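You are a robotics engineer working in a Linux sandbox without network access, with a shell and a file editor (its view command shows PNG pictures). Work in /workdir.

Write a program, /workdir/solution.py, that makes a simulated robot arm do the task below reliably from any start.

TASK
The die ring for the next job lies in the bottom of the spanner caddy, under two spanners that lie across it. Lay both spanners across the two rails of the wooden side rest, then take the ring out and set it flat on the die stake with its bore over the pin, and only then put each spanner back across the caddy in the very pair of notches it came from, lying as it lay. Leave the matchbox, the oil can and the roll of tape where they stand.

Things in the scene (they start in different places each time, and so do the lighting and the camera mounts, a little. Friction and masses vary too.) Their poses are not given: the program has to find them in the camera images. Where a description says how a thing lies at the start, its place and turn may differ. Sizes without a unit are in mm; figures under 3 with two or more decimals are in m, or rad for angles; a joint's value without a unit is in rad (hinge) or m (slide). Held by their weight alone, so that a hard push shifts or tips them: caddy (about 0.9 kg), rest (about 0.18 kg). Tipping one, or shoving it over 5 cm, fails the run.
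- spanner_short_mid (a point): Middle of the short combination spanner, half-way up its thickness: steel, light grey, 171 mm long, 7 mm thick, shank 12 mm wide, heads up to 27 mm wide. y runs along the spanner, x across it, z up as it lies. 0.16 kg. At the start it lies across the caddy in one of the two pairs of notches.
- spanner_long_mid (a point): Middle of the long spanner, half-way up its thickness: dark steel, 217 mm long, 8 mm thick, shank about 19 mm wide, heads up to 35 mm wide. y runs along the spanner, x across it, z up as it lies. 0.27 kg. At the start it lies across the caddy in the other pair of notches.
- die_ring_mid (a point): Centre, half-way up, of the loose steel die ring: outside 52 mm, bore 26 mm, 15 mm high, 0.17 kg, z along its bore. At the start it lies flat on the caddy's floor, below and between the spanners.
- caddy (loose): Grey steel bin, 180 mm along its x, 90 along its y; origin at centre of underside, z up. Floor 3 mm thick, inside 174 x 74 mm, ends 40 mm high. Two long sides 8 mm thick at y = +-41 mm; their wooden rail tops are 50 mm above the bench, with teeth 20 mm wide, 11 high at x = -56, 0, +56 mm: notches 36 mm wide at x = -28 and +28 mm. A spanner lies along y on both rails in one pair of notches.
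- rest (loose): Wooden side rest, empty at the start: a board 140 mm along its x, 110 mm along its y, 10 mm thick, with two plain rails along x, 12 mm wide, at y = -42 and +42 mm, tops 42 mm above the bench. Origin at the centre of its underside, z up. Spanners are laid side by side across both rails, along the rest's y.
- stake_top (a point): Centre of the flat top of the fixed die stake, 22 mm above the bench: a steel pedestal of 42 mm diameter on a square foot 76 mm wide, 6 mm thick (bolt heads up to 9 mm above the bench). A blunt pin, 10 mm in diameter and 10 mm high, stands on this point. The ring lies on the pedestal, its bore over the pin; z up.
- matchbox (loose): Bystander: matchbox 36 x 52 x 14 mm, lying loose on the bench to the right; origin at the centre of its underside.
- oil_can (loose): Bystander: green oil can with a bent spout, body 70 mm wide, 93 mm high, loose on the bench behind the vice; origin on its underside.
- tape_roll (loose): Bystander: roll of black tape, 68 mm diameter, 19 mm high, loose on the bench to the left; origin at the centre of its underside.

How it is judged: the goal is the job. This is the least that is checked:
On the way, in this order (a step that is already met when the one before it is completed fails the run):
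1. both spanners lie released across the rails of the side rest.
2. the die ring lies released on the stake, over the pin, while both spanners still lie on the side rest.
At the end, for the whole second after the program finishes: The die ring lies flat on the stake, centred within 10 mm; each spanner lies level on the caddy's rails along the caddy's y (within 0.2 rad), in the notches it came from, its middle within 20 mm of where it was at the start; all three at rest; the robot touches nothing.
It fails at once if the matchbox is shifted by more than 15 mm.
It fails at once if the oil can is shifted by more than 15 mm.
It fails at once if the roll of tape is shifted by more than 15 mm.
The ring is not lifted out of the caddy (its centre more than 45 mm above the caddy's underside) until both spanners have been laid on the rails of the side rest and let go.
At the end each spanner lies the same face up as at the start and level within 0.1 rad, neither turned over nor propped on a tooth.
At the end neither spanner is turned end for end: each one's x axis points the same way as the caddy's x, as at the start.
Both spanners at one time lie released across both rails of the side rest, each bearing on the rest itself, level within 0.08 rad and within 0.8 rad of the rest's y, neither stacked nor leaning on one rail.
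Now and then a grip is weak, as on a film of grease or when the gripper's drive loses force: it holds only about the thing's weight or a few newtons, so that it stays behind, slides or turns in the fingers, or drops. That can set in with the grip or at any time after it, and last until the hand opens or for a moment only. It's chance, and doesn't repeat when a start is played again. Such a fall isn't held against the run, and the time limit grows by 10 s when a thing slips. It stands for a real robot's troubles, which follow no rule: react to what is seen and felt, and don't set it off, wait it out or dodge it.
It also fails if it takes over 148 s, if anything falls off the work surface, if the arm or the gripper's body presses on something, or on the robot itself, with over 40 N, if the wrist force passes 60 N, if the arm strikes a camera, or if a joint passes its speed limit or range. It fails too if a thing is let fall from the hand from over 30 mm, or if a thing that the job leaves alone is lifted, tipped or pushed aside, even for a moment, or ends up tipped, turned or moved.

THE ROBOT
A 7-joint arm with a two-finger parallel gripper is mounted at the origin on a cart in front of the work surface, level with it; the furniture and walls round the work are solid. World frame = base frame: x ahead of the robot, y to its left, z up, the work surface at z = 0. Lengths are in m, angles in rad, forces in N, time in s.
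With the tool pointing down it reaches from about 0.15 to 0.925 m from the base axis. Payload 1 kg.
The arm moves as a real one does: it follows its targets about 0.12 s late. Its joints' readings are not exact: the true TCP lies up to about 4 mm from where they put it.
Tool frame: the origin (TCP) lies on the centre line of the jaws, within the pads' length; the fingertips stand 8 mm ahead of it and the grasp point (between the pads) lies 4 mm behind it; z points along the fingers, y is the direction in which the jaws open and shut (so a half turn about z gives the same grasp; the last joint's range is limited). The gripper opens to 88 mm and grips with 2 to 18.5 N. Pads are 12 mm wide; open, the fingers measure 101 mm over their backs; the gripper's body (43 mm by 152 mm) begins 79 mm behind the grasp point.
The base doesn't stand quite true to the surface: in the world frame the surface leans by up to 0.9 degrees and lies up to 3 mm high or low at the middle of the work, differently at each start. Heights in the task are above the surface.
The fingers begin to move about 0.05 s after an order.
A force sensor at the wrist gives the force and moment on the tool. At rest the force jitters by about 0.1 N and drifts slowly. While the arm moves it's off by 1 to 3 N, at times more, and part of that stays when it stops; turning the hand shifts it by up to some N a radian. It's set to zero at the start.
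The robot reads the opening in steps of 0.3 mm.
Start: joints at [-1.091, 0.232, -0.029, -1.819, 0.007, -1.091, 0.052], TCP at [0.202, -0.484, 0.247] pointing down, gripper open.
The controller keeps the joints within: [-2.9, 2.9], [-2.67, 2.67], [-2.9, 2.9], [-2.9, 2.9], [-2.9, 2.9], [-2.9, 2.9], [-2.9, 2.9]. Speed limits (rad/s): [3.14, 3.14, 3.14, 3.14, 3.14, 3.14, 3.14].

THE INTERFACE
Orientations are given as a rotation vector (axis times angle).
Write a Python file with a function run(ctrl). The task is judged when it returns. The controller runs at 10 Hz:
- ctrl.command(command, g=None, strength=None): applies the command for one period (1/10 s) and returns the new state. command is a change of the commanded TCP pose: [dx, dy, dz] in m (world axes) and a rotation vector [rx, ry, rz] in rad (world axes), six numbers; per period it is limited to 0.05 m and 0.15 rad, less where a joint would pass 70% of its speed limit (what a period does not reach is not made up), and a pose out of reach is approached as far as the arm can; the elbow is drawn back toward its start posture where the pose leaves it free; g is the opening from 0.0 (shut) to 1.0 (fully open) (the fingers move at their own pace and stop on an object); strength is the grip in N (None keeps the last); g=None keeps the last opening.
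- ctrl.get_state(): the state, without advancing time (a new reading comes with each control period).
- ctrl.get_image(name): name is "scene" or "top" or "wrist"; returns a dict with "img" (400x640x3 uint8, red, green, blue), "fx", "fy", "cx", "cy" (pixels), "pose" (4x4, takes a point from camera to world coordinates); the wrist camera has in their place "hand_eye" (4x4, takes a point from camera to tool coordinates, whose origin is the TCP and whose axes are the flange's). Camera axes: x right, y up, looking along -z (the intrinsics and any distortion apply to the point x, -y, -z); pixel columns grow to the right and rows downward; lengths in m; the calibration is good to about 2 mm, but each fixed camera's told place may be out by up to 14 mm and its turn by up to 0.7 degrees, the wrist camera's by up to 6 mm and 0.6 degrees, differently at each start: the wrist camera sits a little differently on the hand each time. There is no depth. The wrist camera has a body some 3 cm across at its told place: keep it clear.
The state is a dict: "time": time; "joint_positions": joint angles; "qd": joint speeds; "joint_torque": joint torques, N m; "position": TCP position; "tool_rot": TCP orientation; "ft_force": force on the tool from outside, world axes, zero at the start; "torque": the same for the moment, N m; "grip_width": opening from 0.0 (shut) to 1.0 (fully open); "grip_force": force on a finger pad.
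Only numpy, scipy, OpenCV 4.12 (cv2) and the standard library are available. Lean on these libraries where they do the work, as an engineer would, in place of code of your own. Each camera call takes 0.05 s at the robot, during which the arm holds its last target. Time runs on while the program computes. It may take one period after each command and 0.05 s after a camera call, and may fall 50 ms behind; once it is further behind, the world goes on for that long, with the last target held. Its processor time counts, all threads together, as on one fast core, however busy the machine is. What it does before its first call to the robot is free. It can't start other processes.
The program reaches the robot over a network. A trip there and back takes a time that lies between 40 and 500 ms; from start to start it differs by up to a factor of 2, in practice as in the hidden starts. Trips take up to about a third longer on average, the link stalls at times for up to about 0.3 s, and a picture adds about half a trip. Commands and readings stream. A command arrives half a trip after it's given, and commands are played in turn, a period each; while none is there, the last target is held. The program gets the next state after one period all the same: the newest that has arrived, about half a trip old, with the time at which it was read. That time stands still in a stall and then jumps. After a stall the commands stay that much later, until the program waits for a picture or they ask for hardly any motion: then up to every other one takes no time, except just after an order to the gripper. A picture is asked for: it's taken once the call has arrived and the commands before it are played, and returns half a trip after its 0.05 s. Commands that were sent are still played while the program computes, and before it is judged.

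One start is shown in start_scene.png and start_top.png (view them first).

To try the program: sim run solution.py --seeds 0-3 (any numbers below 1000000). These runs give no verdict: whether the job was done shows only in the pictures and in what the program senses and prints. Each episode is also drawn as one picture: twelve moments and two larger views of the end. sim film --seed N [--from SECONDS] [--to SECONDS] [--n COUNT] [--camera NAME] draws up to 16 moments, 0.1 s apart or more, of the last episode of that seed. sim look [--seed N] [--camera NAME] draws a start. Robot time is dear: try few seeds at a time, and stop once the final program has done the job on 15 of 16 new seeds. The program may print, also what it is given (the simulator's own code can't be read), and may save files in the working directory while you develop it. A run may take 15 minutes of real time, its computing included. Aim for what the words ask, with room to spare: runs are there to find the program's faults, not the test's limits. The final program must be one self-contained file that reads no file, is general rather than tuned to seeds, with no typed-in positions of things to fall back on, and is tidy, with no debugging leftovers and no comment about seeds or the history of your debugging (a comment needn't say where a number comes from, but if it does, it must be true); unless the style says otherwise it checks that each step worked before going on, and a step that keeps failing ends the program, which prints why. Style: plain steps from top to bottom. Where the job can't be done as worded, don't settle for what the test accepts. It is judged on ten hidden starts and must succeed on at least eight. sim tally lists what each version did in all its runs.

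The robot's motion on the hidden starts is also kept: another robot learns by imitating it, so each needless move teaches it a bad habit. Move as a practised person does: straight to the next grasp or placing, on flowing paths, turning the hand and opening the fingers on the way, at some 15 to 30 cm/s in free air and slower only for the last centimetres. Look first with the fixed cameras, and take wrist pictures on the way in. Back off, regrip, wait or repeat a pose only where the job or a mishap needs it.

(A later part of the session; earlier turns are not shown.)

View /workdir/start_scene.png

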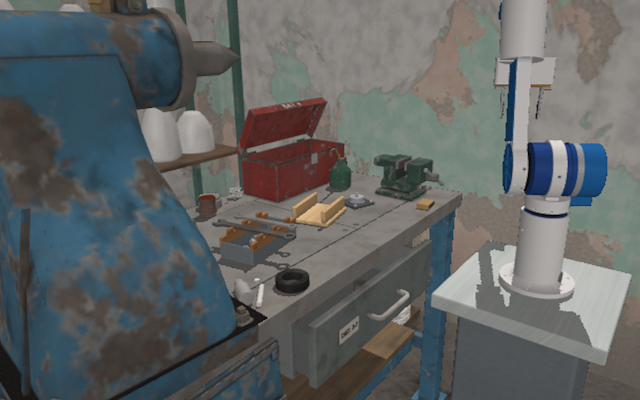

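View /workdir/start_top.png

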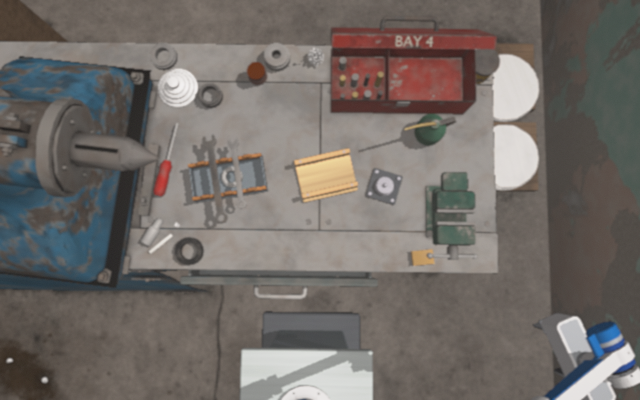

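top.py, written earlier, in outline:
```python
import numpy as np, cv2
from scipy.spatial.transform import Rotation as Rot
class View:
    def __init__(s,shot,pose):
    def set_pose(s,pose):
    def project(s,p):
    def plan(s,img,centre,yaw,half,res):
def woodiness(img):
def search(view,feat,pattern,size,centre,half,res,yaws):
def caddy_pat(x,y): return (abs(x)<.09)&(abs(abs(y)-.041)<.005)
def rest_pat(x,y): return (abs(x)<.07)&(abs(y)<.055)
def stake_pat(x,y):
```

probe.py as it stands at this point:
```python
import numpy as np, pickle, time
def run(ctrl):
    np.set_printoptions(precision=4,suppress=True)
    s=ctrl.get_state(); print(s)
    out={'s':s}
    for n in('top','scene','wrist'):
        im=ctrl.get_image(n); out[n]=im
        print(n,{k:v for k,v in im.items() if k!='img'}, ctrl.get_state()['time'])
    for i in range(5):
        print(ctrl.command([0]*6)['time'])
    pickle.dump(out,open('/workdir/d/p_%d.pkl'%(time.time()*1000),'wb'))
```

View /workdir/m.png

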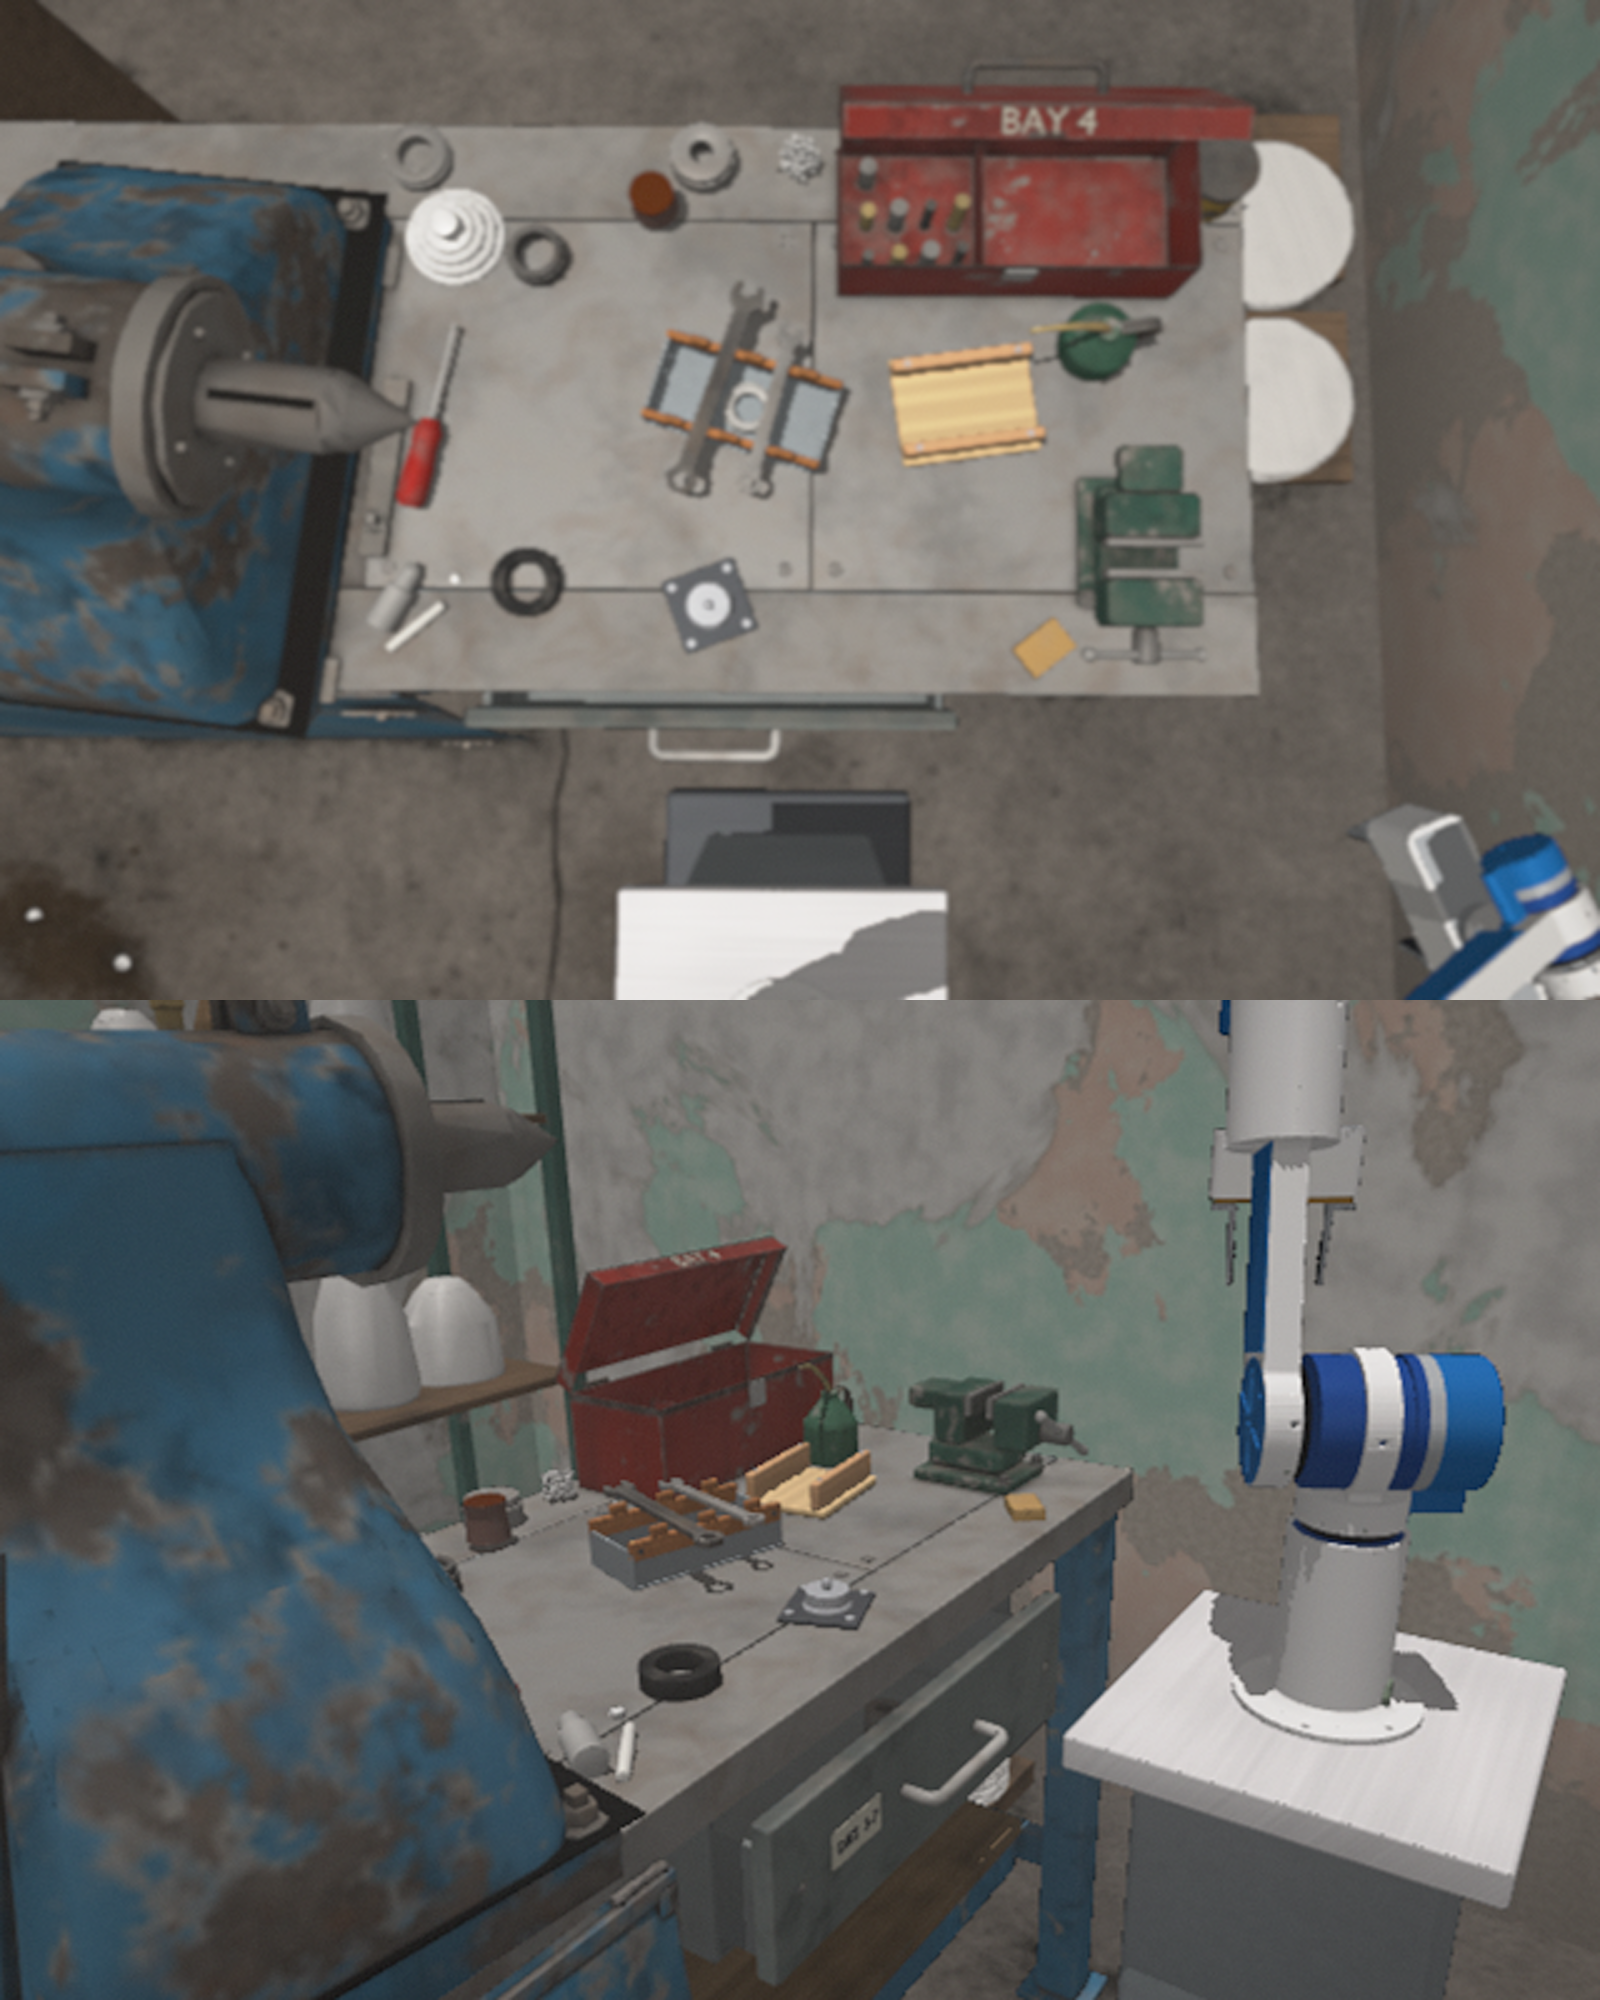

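```bash
cd /workdir; cat > t2.py <<'E'
from top import *
import pickle,glob
d=pickle.load(open(glob.glob('d/p_*')[0],'rb'))
a,b=[View(d[k],d[k]['pose']) for k in('top','scene')]
for n,p,q in [('lathe tip',(413,420),(555,1138)),('spout tip',(1033,328),(785,1368)),('box front left top',(838,265),(662,1412)),('lid left',(843,138),(597,1290)),('vice',(1120,447),(925,1380)),('pin',(709,604),(827,1580)),('vice2',(1108,622),(1030,1405))]:
    p=(np.array(p)+.5)/2.5-.5;q=(np.array(q)-[0,1000]+.5)/2.5-.5
    X=cv2.triangulatePoints(a.P,b.P,p,q)[:,0];X=X[:3]/X[3];print(n,X.round(3),(a.project(X)-p).round(1))
E
python3 t2.py
```

```text
lathe tip [0.545 0.243 0.436] [4.3 4.2]
spout tip [ 0.684 -0.232  0.13 ] [0.4 0.6]
box front left top [ 0.742 -0.058  0.113] [2.7 3.2]
lid left [ 0.821 -0.058  0.245] [1.9 2.1]
vice [ 0.562 -0.321  0.11 ] [3.7 6. ]
pin [0.427 0.07  0.028] [2.  2.9]
vice2 [ 0.405 -0.303  0.105] [2.1 4.1]
```

```bash
cd /workdir; cat top.py > probe.py; cat >> probe.py <<'E'
import pickle,time
def down(yaw): return Rot.from_euler('z',yaw)*Rot.from_euler('x',np.pi)
def run(ctrl):
    np.set_printoptions(precision=4,suppress=True)
    log=[];pics=[]
    s=ctrl.get_state(); t=ctrl.get_image('top'); o=coarse(View(t,t['pose'])); print(o)
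    pics.append(('top0',t,s))
    cur=[s['position'].copy(),Rot.from_rotvec(s['tool_rot'])]
    def go(p,yaw,g=None,hold=4):
        p=np.array(p);d=p-cur[0];r=(down(yaw)*cur[1].inv()).as_rotvec()
        n=int(max(np.linalg.norm(d)/.02,np.linalg.norm(r)/.07,6));u=np.linspace(0,1,n+1);u=np.diff(.5-.5*np.cos(np.pi*u))
        c=cur[0].copy()
        for k in list(u)+[0]*hold:
            c=c+d*k
            s=ctrl.command(np.r_[d*k,r*k],g=g);log.append((c,s))
        cur[:]=[p,down(yaw)]
    def pic(tag,n='wrist'):
        i=ctrl.get_image(n);s=ctrl.get_state();pics.append((tag,i,s));print(tag,s['time'],s['position']-cur[0],(Rot.from_rotvec(s['tool_rot'])*cur[1].inv()).as_rotvec(),s['ft_force'],s['torque'],s['grip_width'])
    _,c,y=o['caddy'];y+=np.pi/2
    go([*c,.19],y);pic('c19')
    go([*c,.14],y,.45);pic('c14');pic('top','top');pic('scene','scene')
    go([*c,.10],y,.45);pic('c10')
    go([*c,.14],y,.45,0)
    _,c,y=o['rest'];y+=np.pi/2
    go([*c,.15],y,.2);pic('r15')
    _,c,y=o['stake']
    go([*c,.11],0,.8);pic('s11')
    go([*c,.07],0,.6);pic('s07');pic('top','top');pic('scene','scene')
    pickle.dump((o,log,pics),open('/workdir/d/q_%d.pkl'%(time.time()*1000),'wb'))
E
sim run probe.py --seeds 0,11; cat > t3.py <<'E'
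import pickle,glob,cv2,numpy as np
for j,f in enumerate(sorted(glob.glob('d/q_*'))):
    o,log,pics=pickle.load(open(f,'rb'))
    a=[p[1]['img'][...,::-1] for p in pics[1:]]
    cv2.imwrite(f'm{j}.png',np.vstack([np.hstack((a+a)[i:i+3]) for i in range(0,10,3)]))
E
python3 t3.py
```

View /workdir/m0.png

```text
seed 0: ran (14.37 s)
  peaks (forces smoothed over 0.04 s; joint_speed as a share of its limit): {'wrist_N': 0.47, 'joint_speed': 0.34}
  printed:
    {'caddy': (0.8800163269042969, array([0.634, 0.044]), np.float64(-1.8699999999999994)), 'rest': (0.963137686252594, array([ 0.632, -0.178]), np.float64(-1.429999999999999)), 'stake': (0.8839398622512817, array([0.434, 0.076]), np.float64(0.36))}
    c19 4.1833 [-0.0002 -0.0004  0.0004] [-0.0008 -0.0004 -0.0003] [-1.176  -0.3517 -0.205 ] [-0.0222  0.0313  0.0071] 1.0014185201997277
    c14 5.3583 [-0.0006 -0.0002  0.0001] [-0.0006 -0.0001  0.0001] [-1.185  -0.1535  0.2093] [-0.0061  0.0388  0.005 ] 0.44969359963685884
    top 5.5667 [-0.0002 -0.0001  0.0003] [-0.0004 -0.0007  0.0001] [-1.212  -0.359   0.0465] [0.0015 0.0484 0.0084] 0.44969359963685884
    scene 5.75 [-0.0001 -0.0001  0.0003] [-0.0004 -0.0008  0.0001] [-1.1051 -0.2959 -0.0927] [-0.0205  0.0281  0.0022] 0.44969359963685884
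    c10 6.9417 [-0.0008 -0.0002 -0.    ] [-0.0007  0.0003  0.0001] [-1.1974 -0.0525 -0.0035] [-0.0083  0.0421  0.005 ] 0.44969359963685884
    r15 9.2333 [-0.0001 -0.      0.0005] [ 0.0001 -0.0011  0.0002] [-1.5941 -0.6914  0.0031] [-0.0138  0.0502  0.0085] 0.20028370403994553
    s11 11.475 [-0.0006 -0.0006  0.0007] [-0.0002 -0.0012 -0.0011] [-1.4102 -0.6123 -0.4393] [-0.0129  0.0568  0.0135] 0.8011348161597821
    s07 12.65 [-0.0007 -0.0003  0.0002] [-0.0003 -0.0003  0.    ] [-1.3195 -0.3434  0.1795] [-0.0174  0.0405  0.0092] 0.6008511121198366
    top 12.85 [-0.0007 -0.0002  0.0001] [-0.0003 -0.0001  0.0001] [-1.4961 -0.3851  0.1239] [-0.0125  0.0467  0.0088] 0.6008511121198366
    scene 13.0333 [-0.0002 -0.0001  0.0003] [-0.0002 -0.0008  0.0001] [-1.3116 -0.4631  0.1505] [-0.0137  0.0408  0.0224] 0.6008511121198366
seed 11: ran (13.18 s)
  peaks (forces smoothed over 0.04 s; joint_speed as a share of its limit): {'wrist_N': 0.5, 'joint_speed': 0.25}
  printed:
    {'caddy': (0.8625379800796509, array([0.552, 0.044]), np.float64(-1.8399999999999994)), 'rest': (0.9735936522483826, array([ 0.596, -0.172]), np.float64(-1.7999999999999994)), 'stake': (0.8512217998504639, array([ 0.382, -0.168]), np.float64(0.18))}
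    c19 3.9667 [-0.0002 -0.      0.    ] [-0.0003  0.0005  0.0001] [0.3788 0.0841 0.035 ] [-0.0169  0.0088 -0.0172] 1.0014185201997277
    c14 5.125 [-0.0006 -0.0001 -0.0001] [-0.0005  0.0007 -0.    ] [0.2274 0.3395 0.382 ] [-0.0058  0.0072  0.0067] 0.44969359963685884
    top 5.2833 [-0.0003 -0.     -0.    ] [-0.0003  0.0003  0.0001] [0.3811 0.053  0.1544] [0.0073 0.0006 0.0008] 0.44969359963685884
    scene 5.425 [-0.0002  0.     -0.    ] [-0.0002  0.0002  0.0001] [ 0.3295 -0.0839  0.1755] [-0.004   0.0162  0.0065] 0.44969359963685884
    c10 6.5833 [-0.0008 -0.0002 -0.0003] [-0.0004  0.0011  0.    ] [0.0716 0.0965 0.1747] [-0.0076  0.0018  0.0027] 0.44969359963685884
    r15 8.8417 [-0.0001  0.0002  0.0002] [-0.0001  0.      0.0003] [0.1029 0.0652 0.0993] [0.0075 0.0037 0.0023] 0.20028370403994553
    s11 10.4 [ 0.0001 -0.0005  0.0002] [-0.0003 -0.0004 -0.0009] [0.5241 0.136  0.2218] [ 0.0054  0.0024 -0.0013] 0.8011348161597821
    s07 11.5583 [-0.0003  0.0001  0.0001] [-0.0002  0.      0.    ] [0.3935 0.0543 0.1012] [-0.0045 -0.0055  0.0016] 0.6008511121198366
    top 11.7 [-0.0004  0.0001 -0.0001] [-0.0001  0.0004  0.    ] [0.4389 0.156  0.0122] [-0.0025  0.0107 -0.0017] 0.6008511121198366
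    scene 11.85 [-0.0004  0.0001 -0.0001] [-0.      0.0005  0.0001] [0.3115 0.0701 0.1076] [ 0.0099 -0.0064 -0.0051] 0.6008511121198366
seed 0 drawn, picture: /workdir/pics/film_3_0.png
seed 11 drawn, picture: /workdir/pics/film_3_11.png
2 run
```

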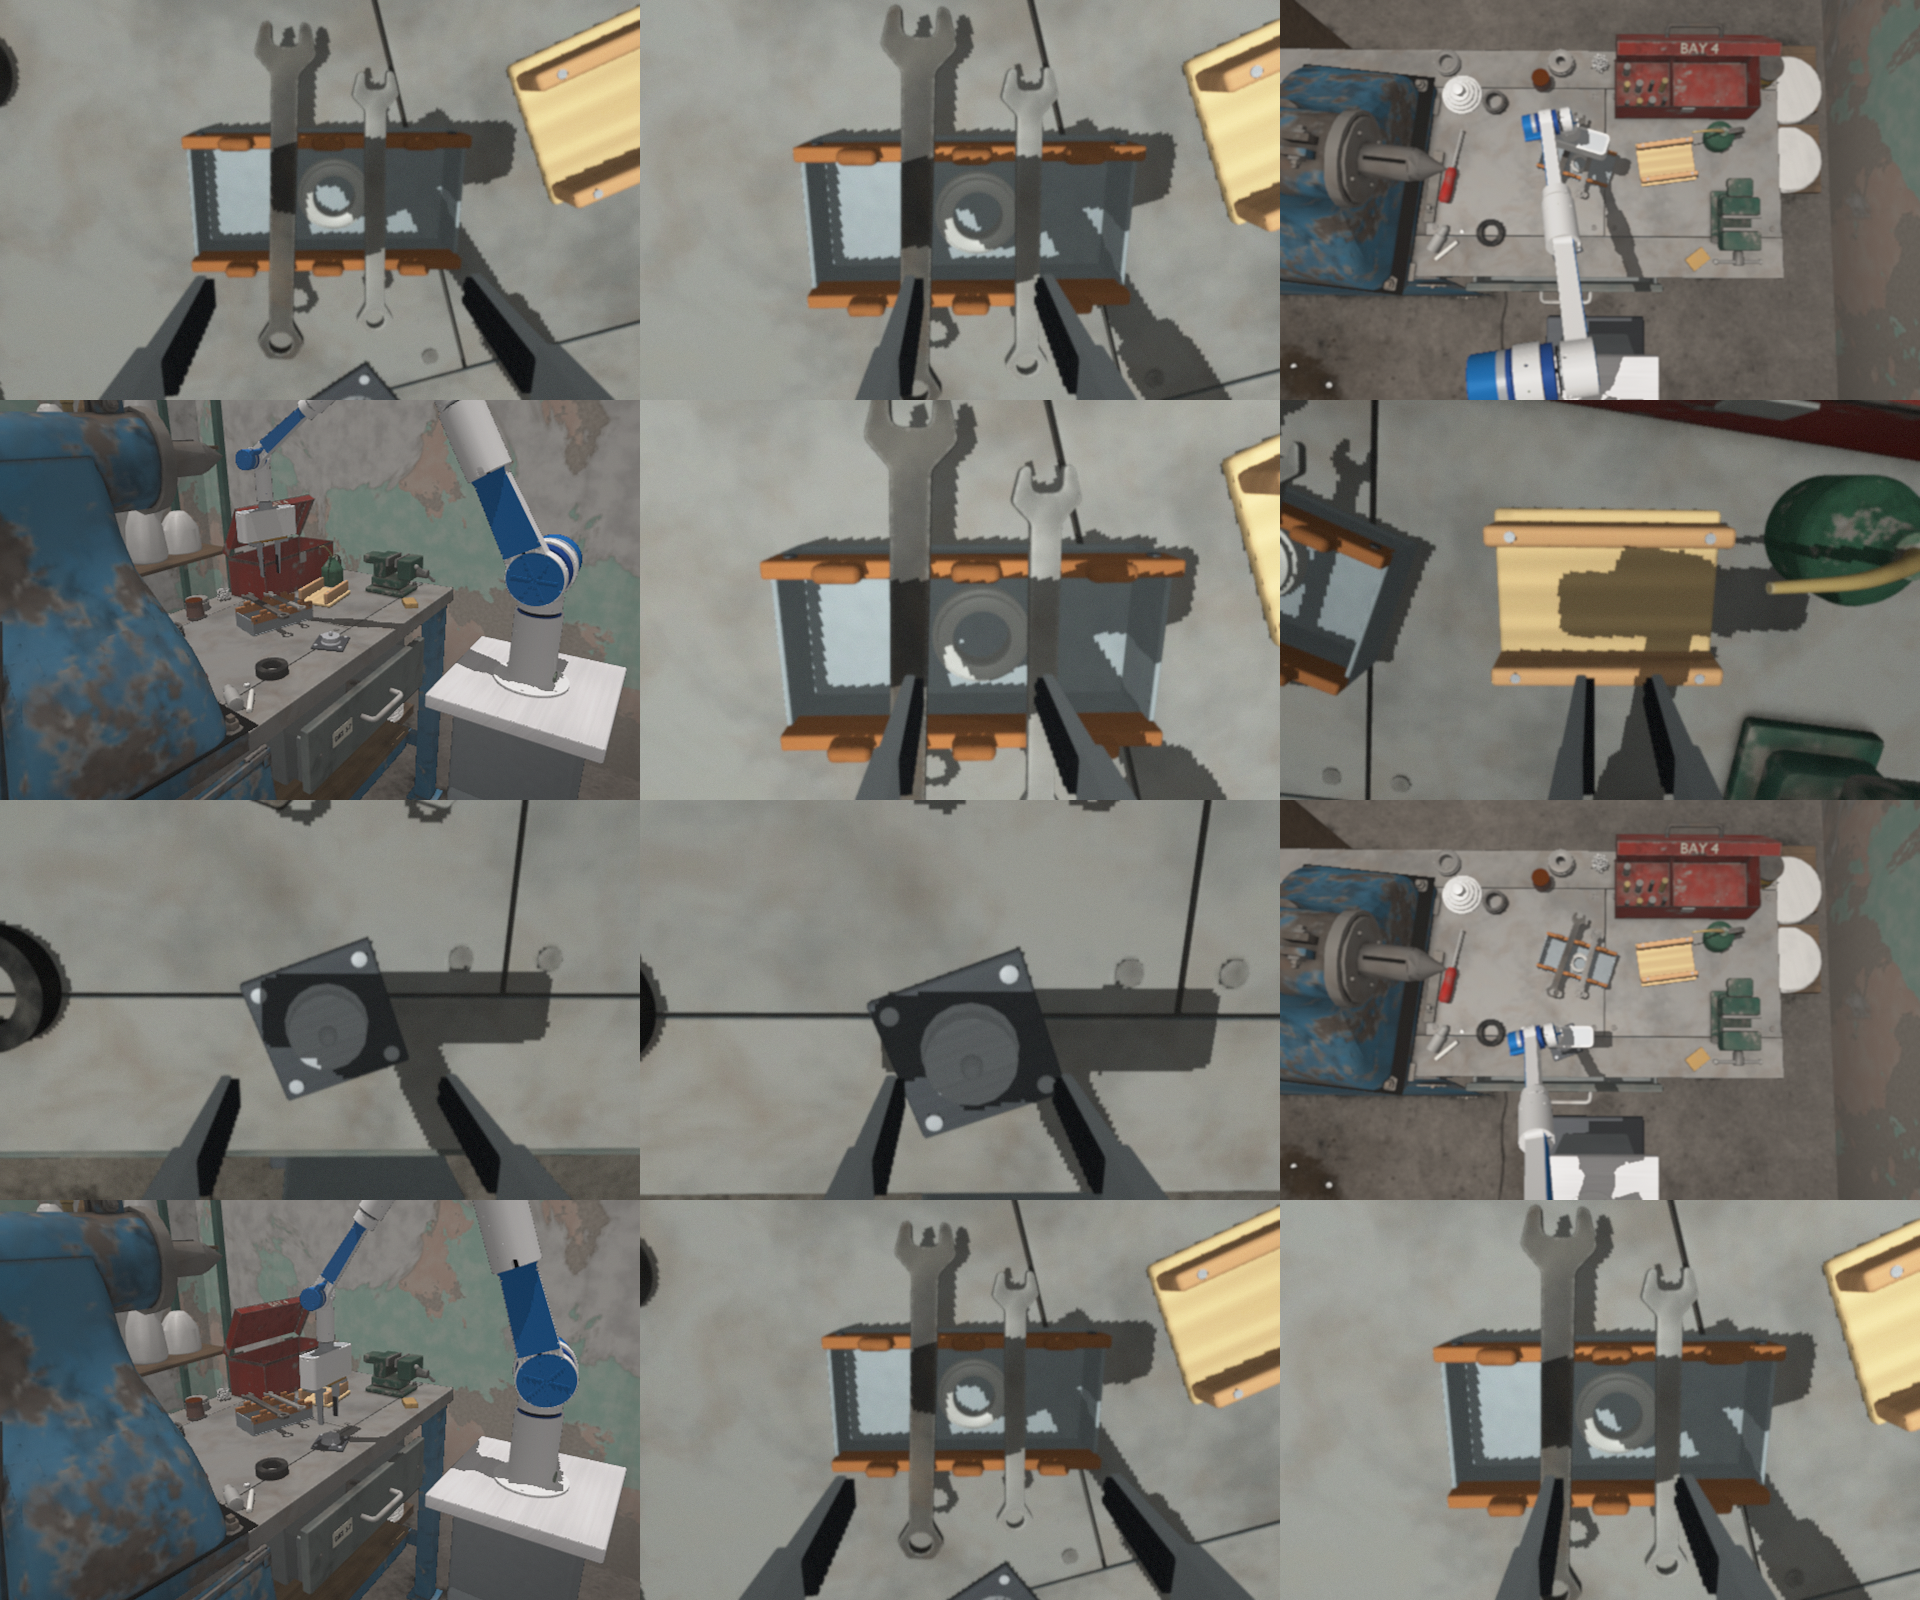

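```bash
cd /workdir; cat > t4.py <<'E'
from top import *
import pickle,glob
from scipy.optimize import least_squares
np.set_printoptions(precision=4,suppress=True)
S=[]
for f in sorted(glob.glob('d/q_*')):
    o,log,pics=pickle.load(open(f,'rb')); S+=[s for c,s in log]
Q=np.array([s['joint_positions'] for s in S]);P=np.array([s['position'] for s in S]);R=Rot.from_rotvec([s['tool_rot'] for s in S])
print(Q[::12])
import itertools
def fk(Q,p,sg):
    Rr=Rot.identity(len(Q));x=np.zeros((len(Q),3));pts=[]
    for i,ax in enumerate('zyzyzyz'):
        Rr=Rr*Rot.from_euler(ax,sg[i]*Q[:,i]); pts.append(x)
        if i in(0,2,4,6): x=x+Rr.apply([0,0,p[i//2]])
        if i==2: x=x+Rr.apply([p[4],0,0])
        if i==4: x=x+Rr.apply([0,p[5],0])
    return x,Rr,pts
for sg in [(1,1,a,-1,b,-1,c) for a in(1,-1) for b in(1,-1) for c in (1,-1)]:
    r=least_squares(lambda p:(fk(Q,p,sg)[0]-P).ravel(),[.3,.4,.4,.3,0,0])
    d=(fk(Q,r.x,sg)[1].inv()*R).as_rotvec()
    print(sg,r.x,r.fun.std(),d.mean(0),d.std(0))
o,log,pics=pickle.load(open(sorted(glob.glob('d/q_*'))[0],'rb'))
for c,s in log[:45]: print(round(s['time'],3),c,s['position']-c,s['ft_force'].round(2),s['torque'].round(3))
a=[pics[3][1]['img'][70:230,180:380],pics[4][1]['img'][0:160,160:360]]
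b=[pics[9][1]['img'][150:310,180:380],pics[10][1]['img'][30:190,180:380]]
cv2.imwrite('m.png',cv2.resize(np.vstack([np.hstack(a),np.hstack(b)])[...,::-1],None,fx=4,fy=4,interpolation=cv2.INTER_CUBIC))
E
python3 t4.py
```

View /workdir/m.png

View /workdir/m1.png

```text
[[-1.0915  0.2322 -0.0286 -1.8194  0.0076 -1.091   0.0521]
 [-0.888   0.1404  0.0639 -1.9601 -0.0103 -1.0409  0.1657]
 [-0.3585  0.2451  0.2927 -1.9052 -0.0847 -1.0014  0.4932]
 [-0.082   0.4404  0.272  -1.6607 -0.1327 -1.0578  0.53  ]
 [ 0.0003  0.5005  0.1619 -1.6885 -0.0952 -0.9595  0.4965]
 [ 0.0397  0.5505  0.1085 -1.7068 -0.0731 -0.8904  0.4775]
 [-0.2031  0.5053  0.1133 -1.6578 -0.068  -0.9795 -0.0659]
 [-0.2563  0.4879  0.092  -1.6968 -0.0525 -0.9586 -0.2679]
 [ 0.1944  0.2567  0.0526 -2.16   -0.0205 -0.7248  0.2575]
 [ 0.2362  0.334   0.0091 -2.1845 -0.0057 -0.6222  0.2493]
 [-0.8853  0.1132  0.0655 -1.9958 -0.0085 -1.0326  0.1403]
 [-0.3312  0.1736  0.3194 -2.008  -0.0674 -0.9696  0.4615]
 [-0.07    0.3058  0.2535 -1.8606 -0.0908 -0.9868  0.4915]
 [ 0.0134  0.3796  0.1532 -1.8948 -0.0744 -0.8695  0.4731]
 [ 0.0643  0.4077  0.0901 -1.8985 -0.0482 -0.8384  0.4485]
 [-0.2261  0.4679  0.029  -1.7188 -0.0172 -0.9534  0.0435]
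 [-0.296   0.3096  0.0035 -2.0454 -0.002  -0.7885 -0.2156]
 [-0.3124  0.2908 -0.0314 -2.2232  0.015  -0.6289 -0.3547]]
(1, 1, 1, -1, 1, -1, 1) [ 0.8783  0.5209  0.4631  0.926   0.0032 -0.0317] 0.003870947952080011 [-0.      0.      2.3299] [0.     0.     2.1074]
(1, 1, 1, -1, 1, -1, -1) [ 0.8783  0.5209  0.4631  0.926   0.0032 -0.0317] 0.0038709479525505367 [ 0.     -0.     -1.4873] [0.     0.     2.0295]
(1, 1, 1, -1, -1, -1, 1) [-0.0592  0.5239  0.4743 -0.0153 -0.0049 -0.0308] 0.00432765435981105 [-0.0442 -0.1123  2.1503] [0.0597 0.0877 2.2041]
(1, 1, 1, -1, -1, -1, -1) [-0.0592  0.5239  0.4743 -0.0153 -0.0049 -0.0308] 0.004327654352837495 [-0.      0.0779 -1.4803] [0.     0.1083 2.081 ]
(1, 1, -1, -1, 1, -1, 1) [-1.2182  0.5494  0.4487 -1.1364 -0.0079 -0.0185] 0.02699167016976571 [0.0168 0.1117 1.9893] [0.033  0.0888 2.1293]
(1, 1, -1, -1, 1, -1, -1) [-1.2182  0.5494  0.4487 -1.1364 -0.0079 -0.0185] 0.026991670172511917 [ 0.0212 -0.0772 -1.4612] [0.0326 0.1122 2.2579]
(1, 1, -1, -1, -1, -1, 1) [ 7.3952  0.6944  0.3711  7.6616 -0.0012  0.0603] 0.051925615195293436 [-0.0002 -0.0005  1.9374] [0.0004 0.0012 2.1054]
(1, 1, -1, -1, -1, -1, -1) [ 7.3952  0.6944  0.3711  7.6616 -0.0012  0.0603] 0.051925615196392064 [ 0.      0.0004 -1.489 ] [0.     0.0014 2.294 ]
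0.242 [ 0.2034 -0.4832  0.246 ] [-0.0009 -0.0011  0.0001] [ 0.   -0.01  0.01] [ 0.001 -0.012  0.001]
0.342 [ 0.2061 -0.4798  0.2457] [-0.0037 -0.0045  0.0005] [-0.05  0.04  0.08] [-0.009  0.006 -0.002]
0.442 [ 0.2107 -0.4742  0.2451] [-0.0079 -0.01    0.0011] [-0.24 -0.14  0.06] [-0.009 -0.001  0.004]
0.542 [ 0.217  -0.4665  0.2442] [-0.0129 -0.0164  0.0021] [-0.39 -0.12 -0.56] [-0.008  0.008 -0.008]
0.642 [ 0.2251 -0.4566  0.2432] [-0.0173 -0.0214  0.0026] [-0.37  0.51  0.19] [-0.002  0.015 -0.002]
0.717 [ 0.2348 -0.4447  0.2419] [-0.0229 -0.0282  0.0033] [-0.7  -0.43 -0.05] [-0.008  0.013  0.004]
0.833 [ 0.2461 -0.431   0.2405] [-0.0259 -0.0319  0.0038] [-1.02 -0.5   0.17] [-0.014  0.009  0.003]
0.95 [ 0.2588 -0.4154  0.2388] [-0.0282 -0.0347  0.0041] [-0.64 -0.79 -0.5 ] [-0.002 -0.001 -0.008]
1.042 [ 0.2729 -0.3981  0.237 ] [-0.0325 -0.0402  0.0047] [-0.04  0.39  0.44] [-0.008  0.022  0.002]
1.15 [ 0.2882 -0.3793  0.235 ] [-0.0348 -0.043   0.005 ] [ 0.18  0.01 -0.07] [-0.003  0.013  0.002]
1.25 [ 0.3047 -0.3592  0.2328] [-0.0377 -0.0467  0.0054] [-0.64  0.05  0.  ] [-0.01   0.006 -0.009]
1.35 [ 0.3221 -0.3379  0.2306] [-0.0404 -0.05    0.0058] [-0.79  0.74 -1.28] [-0.     0.026 -0.007]
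1.442 [ 0.3403 -0.3156  0.2282] [-0.0441 -0.0545  0.0063] [-0.34 -1.03 -0.27] [-0.008  0.016  0.009]
1.542 [ 0.3592 -0.2924  0.2258] [-0.0462 -0.057   0.0066] [-0.78  0.9  -0.07] [ 0.001 -0.003 -0.004]
1.65 [ 0.3786 -0.2687  0.2232] [-0.0463 -0.0572  0.0066] [-0.24  0.71  1.02] [ 0.007  0.017 -0.   ]
1.75 [ 0.3983 -0.2445  0.2207] [-0.0475 -0.0587  0.0068] [-0.51  0.78 -0.34] [0.002 0.015 0.006]
1.85 [ 0.4182 -0.2202  0.2181] [-0.0484 -0.0597  0.0072] [ 0.14 -0.2  -0.59] [0.009 0.02  0.004]
1.95 [ 0.4381 -0.1958  0.2155] [-0.0488 -0.0601  0.0081] [ 0.81 -0.08 -0.44] [0.002 0.02  0.011]
2.042 [ 0.4579 -0.1716  0.2129] [-0.0513 -0.0616  0.0078] [ 0.36  0.26 -0.31] [0.005 0.027 0.004]
2.15 [ 0.4773 -0.1479  0.2104] [-0.0498 -0.0589  0.0071] [-1.33  0.69 -0.57] [-0.001  0.032  0.013]
2.25 [ 0.4962 -0.1247  0.2079] [-0.049  -0.0578  0.0071] [-0.2  -0.05  0.84] [ 0.007  0.02  -0.   ]
2.35 [ 0.5144 -0.1024  0.2056] [-0.0477 -0.0563  0.007 ] [-0.64  0.12 -0.42] [0.003 0.019 0.009]
2.45 [ 0.5318 -0.0811  0.2033] [-0.046  -0.0542  0.0068] [-0.97  0.81 -0.43] [-0.004  0.026  0.005]
2.55 [ 0.5483 -0.061   0.2012] [-0.0437 -0.0517  0.0065] [-1.02 -0.03 -0.08] [0.004 0.017 0.017]
2.65 [ 0.5636 -0.0422  0.1992] [-0.0413 -0.0486  0.0062] [-0.46 -0.1   0.13] [ 0.013  0.036 -0.001]
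2.75 [ 0.5777 -0.0249  0.1973] [-0.0386 -0.0451  0.0059] [-0.29  0.93 -1.13] [0.01  0.036 0.01 ]
2.85 [ 0.5904 -0.0094  0.1957] [-0.0355 -0.0412  0.0055] [-0.58 -0.88  0.55] [-0.005  0.039  0.012]
2.942 [0.6017 0.0044 0.1942] [-0.0333 -0.0384  0.0052] [-0.14  0.55 -0.26] [-0.006  0.03   0.002]
3.042 [0.6114 0.0163 0.1929] [-0.0295 -0.0337  0.0047] [-1.19 -0.14  0.81] [-0.001  0.034  0.001]
3.15 [0.6194 0.0262 0.1919] [-0.0241 -0.0277  0.004 ] [-0.7  -0.04 -0.38] [0.015 0.029 0.012]
3.25 [0.6258 0.0339 0.1911] [-0.0195 -0.022   0.0032] [-0.86 -0.44  0.29] [-0.008  0.036  0.018]
3.333 [0.6303 0.0395 0.1905] [-0.0164 -0.018   0.0027] [-0.73 -0.47 -0.5 ] [0.006 0.025 0.025]
3.45 [0.6331 0.0429 0.1901] [-0.0106 -0.0119  0.0017] [-1.29 -0.15  0.43] [-0.007  0.039  0.011]
3.55 [0.634 0.044 0.19 ] [-0.0062 -0.007   0.0011] [-0.77 -0.57 -0.53] [0.002 0.033 0.013]
3.642 [0.634 0.044 0.19 ] [-0.0027 -0.0033  0.0007] [-1.36 -0.35 -0.72] [-0.006  0.042  0.001]
3.75 [0.634 0.044 0.19 ] [-0.0007 -0.0009  0.0004] [-1.04 -0.11 -0.35] [-0.006  0.041 -0.001]
3.85 [0.634 0.044 0.19 ] [-0.0003 -0.0004  0.0004] [-1.14 -0.25 -0.08] [0.    0.046 0.01 ]
3.95 [0.634 0.044 0.19 ] [-0.0002 -0.0004  0.0004] [-1.14 -0.23 -0.14] [-0.007  0.05  -0.008]
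4.283 [0.634  0.044  0.1867] [-0.0002 -0.0002  0.0037] [-1.16 -0.28 -0.23] [-0.009  0.051 -0.   ]
4.375 [0.634  0.044  0.1775] [ 0.     -0.      0.0125] [-1.31 -0.05 -0.01] [-0.014  0.048  0.013]
4.483 [0.634 0.044 0.165] [ 0.0013 -0.      0.0221] [-1.09  0.04  0.06] [0.006 0.034 0.008]
4.575 [0.634  0.044  0.1525] [ 0.0014 -0.0001  0.027 ] [-1.03 -0.04 -0.13] [-0.016  0.041  0.016]
4.683 [0.634  0.044  0.1433] [ 0.0005 -0.0001  0.0227] [-1.51 -1.36  0.49] [-0.009  0.022  0.005]
4.783 [0.634 0.044 0.14 ] [-0.0001 -0.0001  0.0137] [-1.42 -0.62 -0.36] [-0.006  0.036  0.006]
4.883 [0.634 0.044 0.14 ] [-0.0005 -0.0001  0.0047] [-0.96 -0.58 -0.01] [0.006 0.042 0.007]
```

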